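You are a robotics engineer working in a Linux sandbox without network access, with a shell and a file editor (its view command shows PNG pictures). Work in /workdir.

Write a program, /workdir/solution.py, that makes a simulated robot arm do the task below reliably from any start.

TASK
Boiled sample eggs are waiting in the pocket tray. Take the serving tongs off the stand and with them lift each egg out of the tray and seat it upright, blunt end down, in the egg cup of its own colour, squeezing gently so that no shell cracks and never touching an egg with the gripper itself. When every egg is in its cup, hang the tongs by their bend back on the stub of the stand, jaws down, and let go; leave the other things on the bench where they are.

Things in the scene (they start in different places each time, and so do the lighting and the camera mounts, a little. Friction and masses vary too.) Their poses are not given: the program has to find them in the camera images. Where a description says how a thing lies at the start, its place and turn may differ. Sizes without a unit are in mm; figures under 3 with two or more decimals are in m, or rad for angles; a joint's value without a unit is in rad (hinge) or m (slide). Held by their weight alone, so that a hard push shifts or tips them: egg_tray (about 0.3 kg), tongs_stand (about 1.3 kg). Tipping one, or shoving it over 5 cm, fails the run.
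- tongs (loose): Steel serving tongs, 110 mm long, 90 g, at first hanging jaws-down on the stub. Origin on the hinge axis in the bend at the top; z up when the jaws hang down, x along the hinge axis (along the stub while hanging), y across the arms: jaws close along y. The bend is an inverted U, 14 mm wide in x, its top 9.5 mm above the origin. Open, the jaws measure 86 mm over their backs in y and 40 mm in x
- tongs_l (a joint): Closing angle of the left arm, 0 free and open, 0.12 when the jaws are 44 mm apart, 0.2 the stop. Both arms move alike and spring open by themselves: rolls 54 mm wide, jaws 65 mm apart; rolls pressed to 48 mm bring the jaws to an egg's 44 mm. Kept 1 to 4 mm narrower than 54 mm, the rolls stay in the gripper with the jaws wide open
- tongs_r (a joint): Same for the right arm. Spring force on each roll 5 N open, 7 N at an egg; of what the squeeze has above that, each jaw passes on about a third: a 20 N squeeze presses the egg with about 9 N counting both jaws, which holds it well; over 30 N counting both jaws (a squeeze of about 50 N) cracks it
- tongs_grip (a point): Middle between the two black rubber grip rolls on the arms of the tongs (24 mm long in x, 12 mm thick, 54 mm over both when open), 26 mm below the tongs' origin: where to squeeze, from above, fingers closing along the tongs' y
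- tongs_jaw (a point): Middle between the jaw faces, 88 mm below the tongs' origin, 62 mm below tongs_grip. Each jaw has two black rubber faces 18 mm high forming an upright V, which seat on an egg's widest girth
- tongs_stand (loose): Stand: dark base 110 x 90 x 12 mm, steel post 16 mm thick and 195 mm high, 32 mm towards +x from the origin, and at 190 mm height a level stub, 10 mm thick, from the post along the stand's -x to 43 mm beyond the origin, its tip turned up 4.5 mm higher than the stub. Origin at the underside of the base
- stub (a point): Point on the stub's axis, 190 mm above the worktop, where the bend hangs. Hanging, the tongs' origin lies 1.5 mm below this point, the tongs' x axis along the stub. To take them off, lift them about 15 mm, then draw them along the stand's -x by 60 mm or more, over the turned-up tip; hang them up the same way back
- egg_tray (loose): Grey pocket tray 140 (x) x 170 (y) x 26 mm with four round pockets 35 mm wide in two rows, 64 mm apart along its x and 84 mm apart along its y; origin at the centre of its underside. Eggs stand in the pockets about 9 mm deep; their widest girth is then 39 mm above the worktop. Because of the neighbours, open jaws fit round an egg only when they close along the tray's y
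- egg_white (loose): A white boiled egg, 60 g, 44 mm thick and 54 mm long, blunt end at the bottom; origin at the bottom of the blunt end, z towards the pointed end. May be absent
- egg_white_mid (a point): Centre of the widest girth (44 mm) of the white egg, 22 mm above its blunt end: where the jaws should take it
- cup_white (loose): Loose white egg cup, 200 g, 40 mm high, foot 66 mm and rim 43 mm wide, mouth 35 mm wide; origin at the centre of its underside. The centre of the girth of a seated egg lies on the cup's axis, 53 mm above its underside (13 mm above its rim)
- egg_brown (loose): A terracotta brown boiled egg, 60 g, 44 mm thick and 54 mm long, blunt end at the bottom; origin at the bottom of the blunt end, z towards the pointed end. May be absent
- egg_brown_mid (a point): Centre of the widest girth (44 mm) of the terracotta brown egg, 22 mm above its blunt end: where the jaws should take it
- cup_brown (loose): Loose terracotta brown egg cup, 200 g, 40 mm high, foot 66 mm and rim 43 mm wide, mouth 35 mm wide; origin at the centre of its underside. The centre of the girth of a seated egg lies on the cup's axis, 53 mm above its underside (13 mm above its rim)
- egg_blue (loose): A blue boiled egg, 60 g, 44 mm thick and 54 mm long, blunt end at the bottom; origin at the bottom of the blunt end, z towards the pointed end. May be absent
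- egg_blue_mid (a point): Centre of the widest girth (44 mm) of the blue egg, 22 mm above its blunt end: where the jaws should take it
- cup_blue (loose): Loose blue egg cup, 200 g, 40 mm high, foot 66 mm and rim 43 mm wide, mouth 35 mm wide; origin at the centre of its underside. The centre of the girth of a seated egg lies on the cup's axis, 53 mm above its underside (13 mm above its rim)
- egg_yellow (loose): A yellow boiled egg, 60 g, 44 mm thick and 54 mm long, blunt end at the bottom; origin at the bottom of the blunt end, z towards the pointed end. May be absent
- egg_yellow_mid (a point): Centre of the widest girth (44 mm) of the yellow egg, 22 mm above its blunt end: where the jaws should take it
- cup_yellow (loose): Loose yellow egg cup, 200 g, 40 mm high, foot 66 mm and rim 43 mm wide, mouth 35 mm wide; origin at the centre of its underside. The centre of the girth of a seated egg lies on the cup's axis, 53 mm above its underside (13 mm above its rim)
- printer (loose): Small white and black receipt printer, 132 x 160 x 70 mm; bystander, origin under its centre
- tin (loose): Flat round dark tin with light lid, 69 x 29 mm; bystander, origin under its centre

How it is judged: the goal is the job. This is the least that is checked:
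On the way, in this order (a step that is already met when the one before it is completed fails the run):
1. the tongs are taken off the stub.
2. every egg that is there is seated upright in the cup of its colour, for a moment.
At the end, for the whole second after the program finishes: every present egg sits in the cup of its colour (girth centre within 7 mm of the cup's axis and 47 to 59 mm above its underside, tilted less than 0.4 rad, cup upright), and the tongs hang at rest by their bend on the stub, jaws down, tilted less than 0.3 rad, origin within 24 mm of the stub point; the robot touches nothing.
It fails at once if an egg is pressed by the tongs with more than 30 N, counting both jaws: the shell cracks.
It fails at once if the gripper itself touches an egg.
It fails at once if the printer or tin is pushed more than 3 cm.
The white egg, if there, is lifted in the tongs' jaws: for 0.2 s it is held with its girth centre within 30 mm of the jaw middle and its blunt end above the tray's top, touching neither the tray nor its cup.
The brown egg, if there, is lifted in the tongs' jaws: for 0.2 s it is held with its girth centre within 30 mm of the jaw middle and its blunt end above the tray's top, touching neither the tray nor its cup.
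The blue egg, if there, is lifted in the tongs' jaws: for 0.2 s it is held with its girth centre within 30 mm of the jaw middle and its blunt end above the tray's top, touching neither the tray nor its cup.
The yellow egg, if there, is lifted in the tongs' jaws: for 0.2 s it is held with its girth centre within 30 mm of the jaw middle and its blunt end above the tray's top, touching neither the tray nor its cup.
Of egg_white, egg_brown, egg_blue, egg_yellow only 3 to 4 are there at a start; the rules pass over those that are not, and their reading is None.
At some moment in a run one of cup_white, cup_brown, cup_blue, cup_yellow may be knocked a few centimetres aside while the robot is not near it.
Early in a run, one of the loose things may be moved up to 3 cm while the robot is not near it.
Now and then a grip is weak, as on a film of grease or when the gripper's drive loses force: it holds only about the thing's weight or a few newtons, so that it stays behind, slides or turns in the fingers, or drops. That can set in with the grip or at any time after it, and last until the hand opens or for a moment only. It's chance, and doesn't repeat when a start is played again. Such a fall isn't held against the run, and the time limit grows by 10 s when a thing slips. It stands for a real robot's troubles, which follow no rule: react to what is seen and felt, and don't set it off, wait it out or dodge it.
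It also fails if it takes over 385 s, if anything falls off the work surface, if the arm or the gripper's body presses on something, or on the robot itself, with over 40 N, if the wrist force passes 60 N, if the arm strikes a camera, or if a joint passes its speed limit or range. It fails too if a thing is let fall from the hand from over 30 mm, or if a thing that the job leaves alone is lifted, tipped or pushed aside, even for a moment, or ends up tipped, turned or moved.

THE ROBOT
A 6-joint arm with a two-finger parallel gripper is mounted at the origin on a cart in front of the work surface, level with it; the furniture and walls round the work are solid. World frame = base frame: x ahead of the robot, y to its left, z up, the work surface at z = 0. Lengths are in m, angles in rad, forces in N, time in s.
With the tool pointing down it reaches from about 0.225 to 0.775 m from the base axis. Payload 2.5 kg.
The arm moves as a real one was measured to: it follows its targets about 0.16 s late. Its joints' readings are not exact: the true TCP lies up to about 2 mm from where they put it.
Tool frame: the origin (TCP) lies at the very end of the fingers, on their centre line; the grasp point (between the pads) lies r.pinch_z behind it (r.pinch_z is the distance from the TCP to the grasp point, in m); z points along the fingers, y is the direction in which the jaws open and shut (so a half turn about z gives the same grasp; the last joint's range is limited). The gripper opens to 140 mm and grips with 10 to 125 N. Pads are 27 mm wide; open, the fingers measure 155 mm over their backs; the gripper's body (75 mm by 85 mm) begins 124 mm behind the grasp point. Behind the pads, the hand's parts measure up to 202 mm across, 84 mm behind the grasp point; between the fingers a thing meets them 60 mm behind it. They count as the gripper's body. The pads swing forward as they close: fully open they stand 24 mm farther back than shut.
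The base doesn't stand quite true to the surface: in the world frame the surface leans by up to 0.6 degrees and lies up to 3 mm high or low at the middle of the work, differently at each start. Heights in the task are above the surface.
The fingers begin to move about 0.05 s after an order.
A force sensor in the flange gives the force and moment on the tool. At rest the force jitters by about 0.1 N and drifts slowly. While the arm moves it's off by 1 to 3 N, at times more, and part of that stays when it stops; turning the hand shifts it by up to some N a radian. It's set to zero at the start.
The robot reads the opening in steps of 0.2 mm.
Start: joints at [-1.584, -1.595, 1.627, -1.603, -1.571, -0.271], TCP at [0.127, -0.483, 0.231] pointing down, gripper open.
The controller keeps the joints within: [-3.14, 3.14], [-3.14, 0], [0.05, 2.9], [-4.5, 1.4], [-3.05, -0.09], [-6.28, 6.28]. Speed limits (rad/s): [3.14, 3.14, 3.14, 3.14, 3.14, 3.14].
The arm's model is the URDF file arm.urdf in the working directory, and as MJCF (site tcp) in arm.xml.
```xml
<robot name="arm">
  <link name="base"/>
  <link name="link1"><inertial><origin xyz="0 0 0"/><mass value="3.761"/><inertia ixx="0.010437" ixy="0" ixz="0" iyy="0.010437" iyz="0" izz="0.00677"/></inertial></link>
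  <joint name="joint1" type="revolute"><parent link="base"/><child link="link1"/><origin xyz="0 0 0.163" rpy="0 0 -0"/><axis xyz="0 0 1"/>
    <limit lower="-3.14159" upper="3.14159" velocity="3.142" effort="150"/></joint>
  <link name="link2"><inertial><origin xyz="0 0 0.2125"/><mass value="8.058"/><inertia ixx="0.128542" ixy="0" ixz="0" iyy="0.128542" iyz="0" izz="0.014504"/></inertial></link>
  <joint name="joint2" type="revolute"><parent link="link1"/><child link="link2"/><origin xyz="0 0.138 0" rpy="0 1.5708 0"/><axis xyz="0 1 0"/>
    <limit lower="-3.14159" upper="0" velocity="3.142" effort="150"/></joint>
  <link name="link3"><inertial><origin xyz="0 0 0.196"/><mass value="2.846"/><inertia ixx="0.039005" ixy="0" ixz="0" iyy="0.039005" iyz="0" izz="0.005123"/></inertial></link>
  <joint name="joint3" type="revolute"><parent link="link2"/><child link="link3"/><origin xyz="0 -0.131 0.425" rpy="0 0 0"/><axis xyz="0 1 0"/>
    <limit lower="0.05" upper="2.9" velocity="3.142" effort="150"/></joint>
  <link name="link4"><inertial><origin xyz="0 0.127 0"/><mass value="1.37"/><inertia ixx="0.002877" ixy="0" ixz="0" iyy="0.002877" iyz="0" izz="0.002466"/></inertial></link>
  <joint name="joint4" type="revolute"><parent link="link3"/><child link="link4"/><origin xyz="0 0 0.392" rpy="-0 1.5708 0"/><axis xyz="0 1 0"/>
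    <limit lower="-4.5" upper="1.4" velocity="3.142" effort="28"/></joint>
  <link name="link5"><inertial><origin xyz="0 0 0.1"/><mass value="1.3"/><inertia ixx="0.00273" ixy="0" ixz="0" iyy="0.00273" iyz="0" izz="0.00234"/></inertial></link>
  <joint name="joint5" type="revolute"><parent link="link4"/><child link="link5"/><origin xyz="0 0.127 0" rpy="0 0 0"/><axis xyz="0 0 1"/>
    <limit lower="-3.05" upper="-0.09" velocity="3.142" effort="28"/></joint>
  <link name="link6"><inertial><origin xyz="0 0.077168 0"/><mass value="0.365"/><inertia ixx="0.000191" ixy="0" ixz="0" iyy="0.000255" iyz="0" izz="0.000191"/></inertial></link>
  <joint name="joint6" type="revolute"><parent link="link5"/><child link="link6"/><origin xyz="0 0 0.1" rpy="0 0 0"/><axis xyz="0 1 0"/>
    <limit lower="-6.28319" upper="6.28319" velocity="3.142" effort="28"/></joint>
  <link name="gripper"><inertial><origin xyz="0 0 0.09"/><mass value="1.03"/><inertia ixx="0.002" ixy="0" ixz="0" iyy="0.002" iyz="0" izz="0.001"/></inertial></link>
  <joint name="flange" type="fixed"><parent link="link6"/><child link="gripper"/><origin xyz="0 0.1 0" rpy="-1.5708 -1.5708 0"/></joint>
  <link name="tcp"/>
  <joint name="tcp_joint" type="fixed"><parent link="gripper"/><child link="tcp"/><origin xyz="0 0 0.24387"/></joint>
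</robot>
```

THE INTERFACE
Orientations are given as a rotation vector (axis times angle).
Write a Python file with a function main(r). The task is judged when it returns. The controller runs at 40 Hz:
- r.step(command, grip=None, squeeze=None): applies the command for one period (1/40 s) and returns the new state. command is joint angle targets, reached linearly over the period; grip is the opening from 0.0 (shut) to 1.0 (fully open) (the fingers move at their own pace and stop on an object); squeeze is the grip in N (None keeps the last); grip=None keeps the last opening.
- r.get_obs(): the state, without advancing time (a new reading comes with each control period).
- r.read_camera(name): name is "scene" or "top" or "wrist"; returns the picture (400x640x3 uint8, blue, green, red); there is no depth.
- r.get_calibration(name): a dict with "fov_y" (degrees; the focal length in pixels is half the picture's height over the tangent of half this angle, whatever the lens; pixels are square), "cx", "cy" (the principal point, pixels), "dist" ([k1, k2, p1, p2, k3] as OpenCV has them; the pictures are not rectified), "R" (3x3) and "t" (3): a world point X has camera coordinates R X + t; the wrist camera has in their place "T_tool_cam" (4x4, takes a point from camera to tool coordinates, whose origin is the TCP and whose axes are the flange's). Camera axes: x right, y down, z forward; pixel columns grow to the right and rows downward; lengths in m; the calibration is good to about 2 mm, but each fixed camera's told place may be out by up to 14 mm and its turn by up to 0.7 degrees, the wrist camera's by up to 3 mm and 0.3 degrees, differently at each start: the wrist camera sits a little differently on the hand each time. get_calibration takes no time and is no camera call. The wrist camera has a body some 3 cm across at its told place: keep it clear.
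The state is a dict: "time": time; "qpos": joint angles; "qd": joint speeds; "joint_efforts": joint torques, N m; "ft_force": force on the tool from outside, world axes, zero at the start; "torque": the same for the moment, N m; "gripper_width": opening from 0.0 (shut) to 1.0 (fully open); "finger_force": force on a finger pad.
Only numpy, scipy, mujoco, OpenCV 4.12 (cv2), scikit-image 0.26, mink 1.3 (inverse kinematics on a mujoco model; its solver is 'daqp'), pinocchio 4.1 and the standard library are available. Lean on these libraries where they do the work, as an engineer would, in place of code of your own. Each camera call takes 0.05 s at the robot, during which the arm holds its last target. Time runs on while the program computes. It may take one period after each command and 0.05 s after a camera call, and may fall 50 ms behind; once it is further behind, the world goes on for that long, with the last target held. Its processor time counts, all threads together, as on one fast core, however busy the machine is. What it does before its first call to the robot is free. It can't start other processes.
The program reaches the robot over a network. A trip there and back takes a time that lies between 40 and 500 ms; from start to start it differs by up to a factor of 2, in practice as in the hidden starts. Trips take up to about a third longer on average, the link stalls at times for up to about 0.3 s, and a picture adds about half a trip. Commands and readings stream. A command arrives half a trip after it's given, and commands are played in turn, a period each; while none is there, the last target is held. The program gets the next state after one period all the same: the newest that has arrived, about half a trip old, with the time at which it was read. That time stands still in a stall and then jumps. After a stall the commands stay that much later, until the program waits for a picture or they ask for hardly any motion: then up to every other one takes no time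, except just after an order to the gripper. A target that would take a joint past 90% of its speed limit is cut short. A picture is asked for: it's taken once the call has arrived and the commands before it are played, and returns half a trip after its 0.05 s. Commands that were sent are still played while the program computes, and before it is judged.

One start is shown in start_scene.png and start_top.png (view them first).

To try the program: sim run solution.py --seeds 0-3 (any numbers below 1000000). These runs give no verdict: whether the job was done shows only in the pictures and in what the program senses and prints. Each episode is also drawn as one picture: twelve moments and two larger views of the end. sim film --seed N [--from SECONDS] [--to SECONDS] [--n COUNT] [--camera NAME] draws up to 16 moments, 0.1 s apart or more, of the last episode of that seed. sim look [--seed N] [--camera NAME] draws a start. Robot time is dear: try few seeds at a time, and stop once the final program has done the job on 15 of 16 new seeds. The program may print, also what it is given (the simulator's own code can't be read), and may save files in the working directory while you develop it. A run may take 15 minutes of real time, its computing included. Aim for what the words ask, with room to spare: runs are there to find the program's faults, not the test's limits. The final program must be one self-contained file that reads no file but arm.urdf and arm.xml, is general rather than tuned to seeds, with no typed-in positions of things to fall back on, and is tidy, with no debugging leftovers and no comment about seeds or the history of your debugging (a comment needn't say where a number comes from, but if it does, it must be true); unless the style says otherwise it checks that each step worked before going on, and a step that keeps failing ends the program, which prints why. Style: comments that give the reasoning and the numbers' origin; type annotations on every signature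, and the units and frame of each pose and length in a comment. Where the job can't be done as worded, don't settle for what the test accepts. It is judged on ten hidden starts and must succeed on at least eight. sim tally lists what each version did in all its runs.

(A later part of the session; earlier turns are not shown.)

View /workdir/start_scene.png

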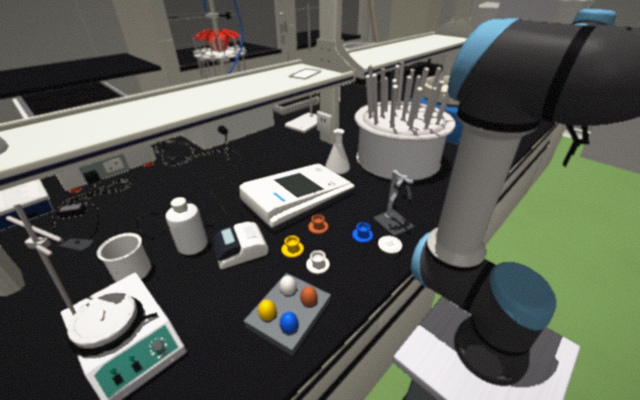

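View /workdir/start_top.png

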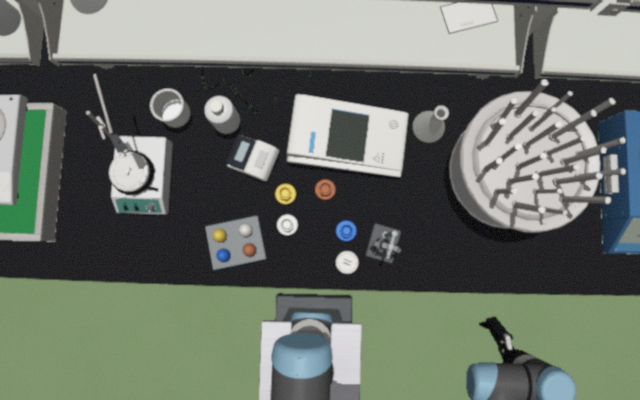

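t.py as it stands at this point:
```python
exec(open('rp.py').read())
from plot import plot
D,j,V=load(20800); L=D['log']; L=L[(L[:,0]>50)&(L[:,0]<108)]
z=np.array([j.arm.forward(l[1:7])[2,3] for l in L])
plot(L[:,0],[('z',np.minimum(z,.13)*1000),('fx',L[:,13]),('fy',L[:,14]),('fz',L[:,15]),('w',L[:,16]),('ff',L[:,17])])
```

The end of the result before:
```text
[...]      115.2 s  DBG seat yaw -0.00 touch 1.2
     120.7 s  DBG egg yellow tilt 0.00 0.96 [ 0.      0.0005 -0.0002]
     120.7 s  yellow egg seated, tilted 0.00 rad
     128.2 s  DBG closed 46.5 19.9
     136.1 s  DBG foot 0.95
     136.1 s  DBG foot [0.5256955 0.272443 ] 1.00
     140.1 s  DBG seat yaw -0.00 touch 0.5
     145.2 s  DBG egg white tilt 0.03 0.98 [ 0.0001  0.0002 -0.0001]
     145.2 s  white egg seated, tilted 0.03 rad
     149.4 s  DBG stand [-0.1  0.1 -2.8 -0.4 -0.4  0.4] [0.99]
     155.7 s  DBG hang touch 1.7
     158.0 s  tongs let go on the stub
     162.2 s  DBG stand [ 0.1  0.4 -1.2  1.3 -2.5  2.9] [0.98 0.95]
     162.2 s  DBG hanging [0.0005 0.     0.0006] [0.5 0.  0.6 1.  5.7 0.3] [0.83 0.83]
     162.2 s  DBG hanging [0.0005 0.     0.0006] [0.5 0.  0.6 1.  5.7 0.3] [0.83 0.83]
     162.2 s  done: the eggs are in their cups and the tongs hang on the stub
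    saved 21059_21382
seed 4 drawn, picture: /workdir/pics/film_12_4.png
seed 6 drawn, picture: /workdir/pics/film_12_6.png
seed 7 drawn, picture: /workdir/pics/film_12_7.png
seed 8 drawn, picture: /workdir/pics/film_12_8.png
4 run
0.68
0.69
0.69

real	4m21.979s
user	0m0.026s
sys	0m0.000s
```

```bash
cd /workdir; cat > inj.py <<'E'

# development only: let things go on purpose, then photograph where they land
def _run(self):
    self.pockets=self.find_eggs(self.survey()); self.ready_tongs()
    mode=int(abs(self.places['tray'][0,3])*1e4)%3 if MODE is None else MODE
    c=list(self.pockets)[0]
    if mode: self.fetch_from_tray(c)
    a=self.arm; self.travel(self.viewpoint(self.places['tray'][:3,3],self.carry_height,0))
    tgt=self.viewpoint(self.places[c][:3,3],self.carry_height,0); n=[0]; go=a.go; a.holding=False
    def g(h):
        n[0]+=1
        if n[0]==22: a.opening=.053 if mode==2 else .056; self.P=h[:3,3].copy()
        go(h)
    a.go=g; a.move(tgt); a.go=go; a.wait(1.5); print('mode',mode,c,self.P)
    for h,dy in ((.29,0),(.2,.1),(.2,-.1)):
        self.travel(self.viewpoint(self.P+[0,dy,0],h,0)); self.look()
    self.travel(pose(.2,-.4,.32,yaw=-1)); a.settle(); self.look_from_top()
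Job.run=_run
E
for m in 0 1 2; do (cat full.py; echo "MODE=$m"; cat inj.py rec.py) > inj$m.py; done
sim run inj0.py --seeds 9-10 | grep -v DBG; sim run inj1.py --seeds 11-12| grep -v DBG; sim run inj2.py --seeds 13-14| grep -v DBG
```

```text
seed 9: ran (66.82 s, 1.89 s of it while the program computed)
  peaks (forces smoothed over 0.04 s; joint_speed as a share of its limit): {'wrist_N': 2.41, 'joint_speed': 0.7}
  printed:
     0.97 1.   1.   0.98 1.   0.62 1.   1.   1.   0.8  1.   1.   1.  ]
      46.0 s  tongs taken
    mode 0 brown [0.38124018 0.17623266 0.17662688]
    saved 21059_21567
seed 10: ran (69.84 s, 1.27 s of it while the program computed)
  peaks (forces smoothed over 0.04 s; joint_speed as a share of its limit): {'wrist_N': 2.36, 'joint_speed': 0.68}
  printed:
     0.84 0.97 1.   1.   0.02 1.  ]
      45.2 s  tongs taken
    mode 0 blue [0.34036682 0.33440653 0.17511389]
    saved 21059_21563
seed 9 drawn, picture: /workdir/pics/film_14_9.png
seed 10 drawn, picture: /workdir/pics/film_14_10.png
2 run
seed 11: stopped at 32.82 s: the arm or the gripper's body pressed on something with over 40 N (gripper body on dryer_c4) (32.82 s, 1.62 s of it while the program computed)
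  peaks (forces smoothed over 0.04 s; joint_speed as a share of its limit): {'wrist_N': 41.85, 'joint_speed': 0.67}
  printed:
     1.   0.7  0.   1.   1.   1.   1.   1.   1.   0.99]
seed 12: ran (80.8 s, 1.19 s of it while the program computed)
  peaks (forces smoothed over 0.04 s; joint_speed as a share of its limit): {'wrist_N': 3.24, 'joint_speed': 0.57}
  printed:
     1.  ]
      46.4 s  tongs taken
    mode 1 brown [0.34220062 0.34706112 0.17520873]
    saved 21059_21688
seed 11 drawn, picture: /workdir/pics/film_16_11.png
seed 12 drawn, picture: /workdir/pics/film_16_12.png
2 run
seed 13: ran (79.87 s, 1.49 s of it while the program computed)
  peaks (forces smoothed over 0.04 s; joint_speed as a share of its limit): {'wrist_N': 3.12, 'joint_speed': 0.57}
  printed:
     1.   1.   0.99 1.   0.94 1.  ]
      45.0 s  tongs taken
    mode 2 brown [0.44618206 0.29717528 0.17593349]
    saved 21059_21802
seed 14: ran (74.05 s, 1.63 s of it while the program computed)
  peaks (forces smoothed over 0.04 s; joint_speed as a share of its limit): {'wrist_N': 3.01, 'joint_speed': 0.56}
  printed:
     0.98 1.   1.   0.99 1.   0.96 1.   0.95 1.  ]
      42.8 s  tongs taken
    mode 2 blue [0.4440317  0.25166349 0.17564865]
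    saved 21059_21788
seed 13 drawn, picture: /workdir/pics/film_18_13.png
seed 14 drawn, picture: /workdir/pics/film_18_14.png
2 run
```

View /workdir/pics/film_16_11.png

```bash
cd /workdir; cat > t.py <<'E'
exec(open('rp.py').read())
out=[]
for k in (21567,21563,21688,21802,21788):
    D,j,V=load(k); out+=[V[-3].bgr,V[-2].bgr,D['shots'][-1]['im']]
mont(out,3,.7)
E
python t.py
```

View /workdir/m.png

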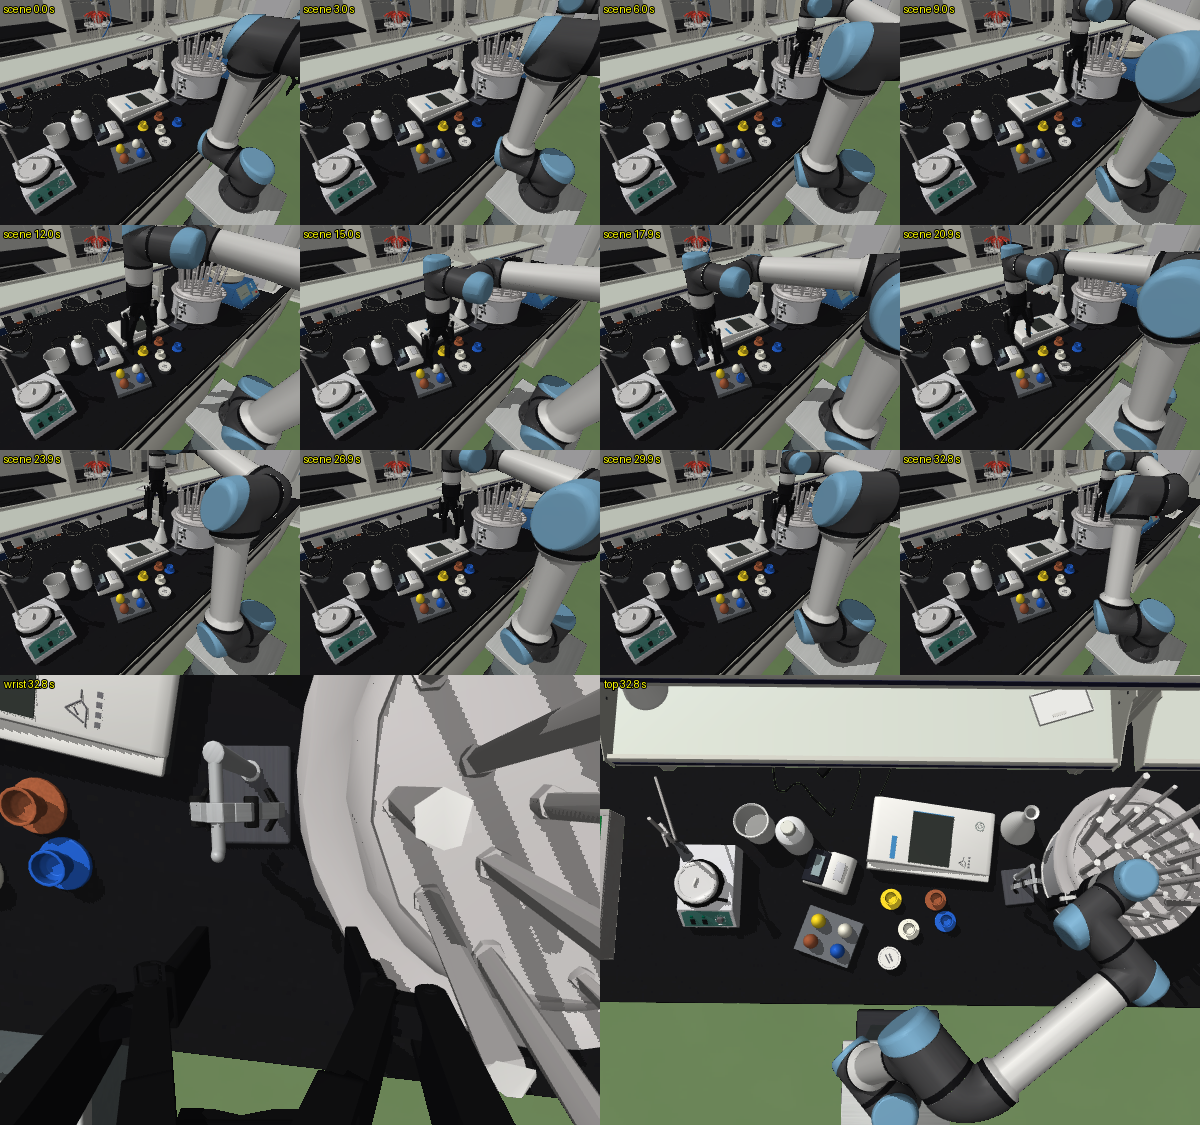

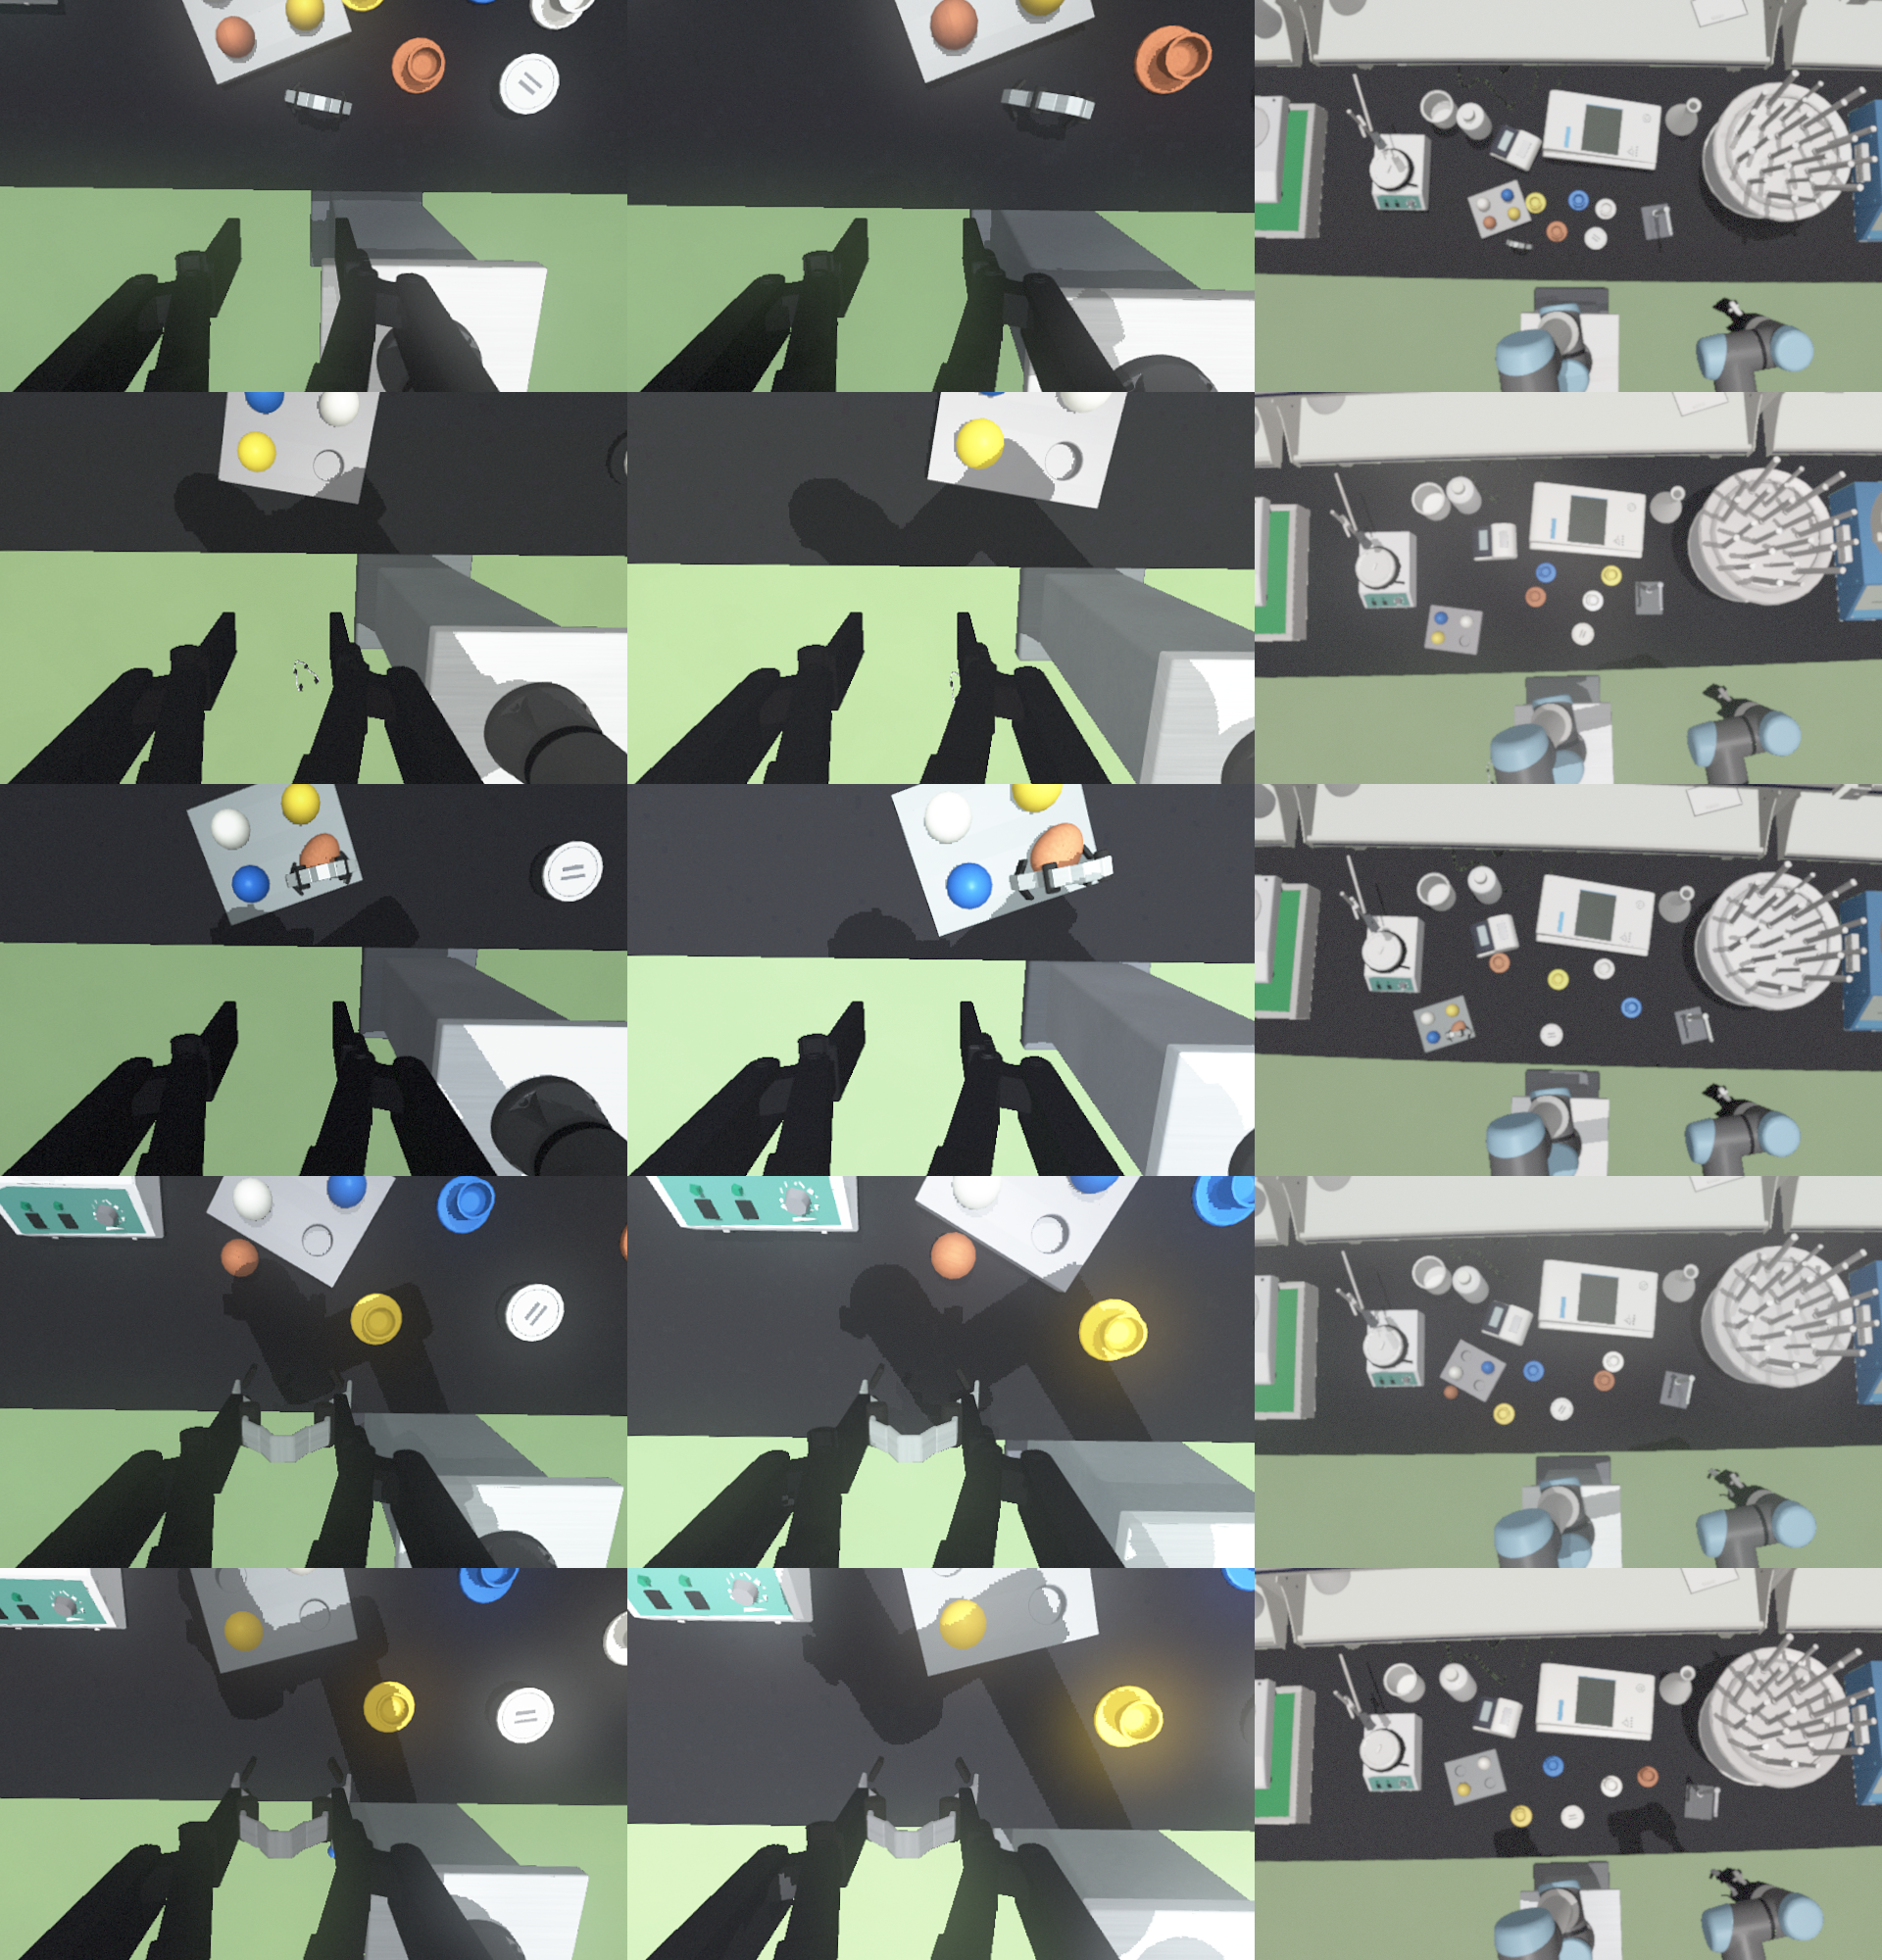

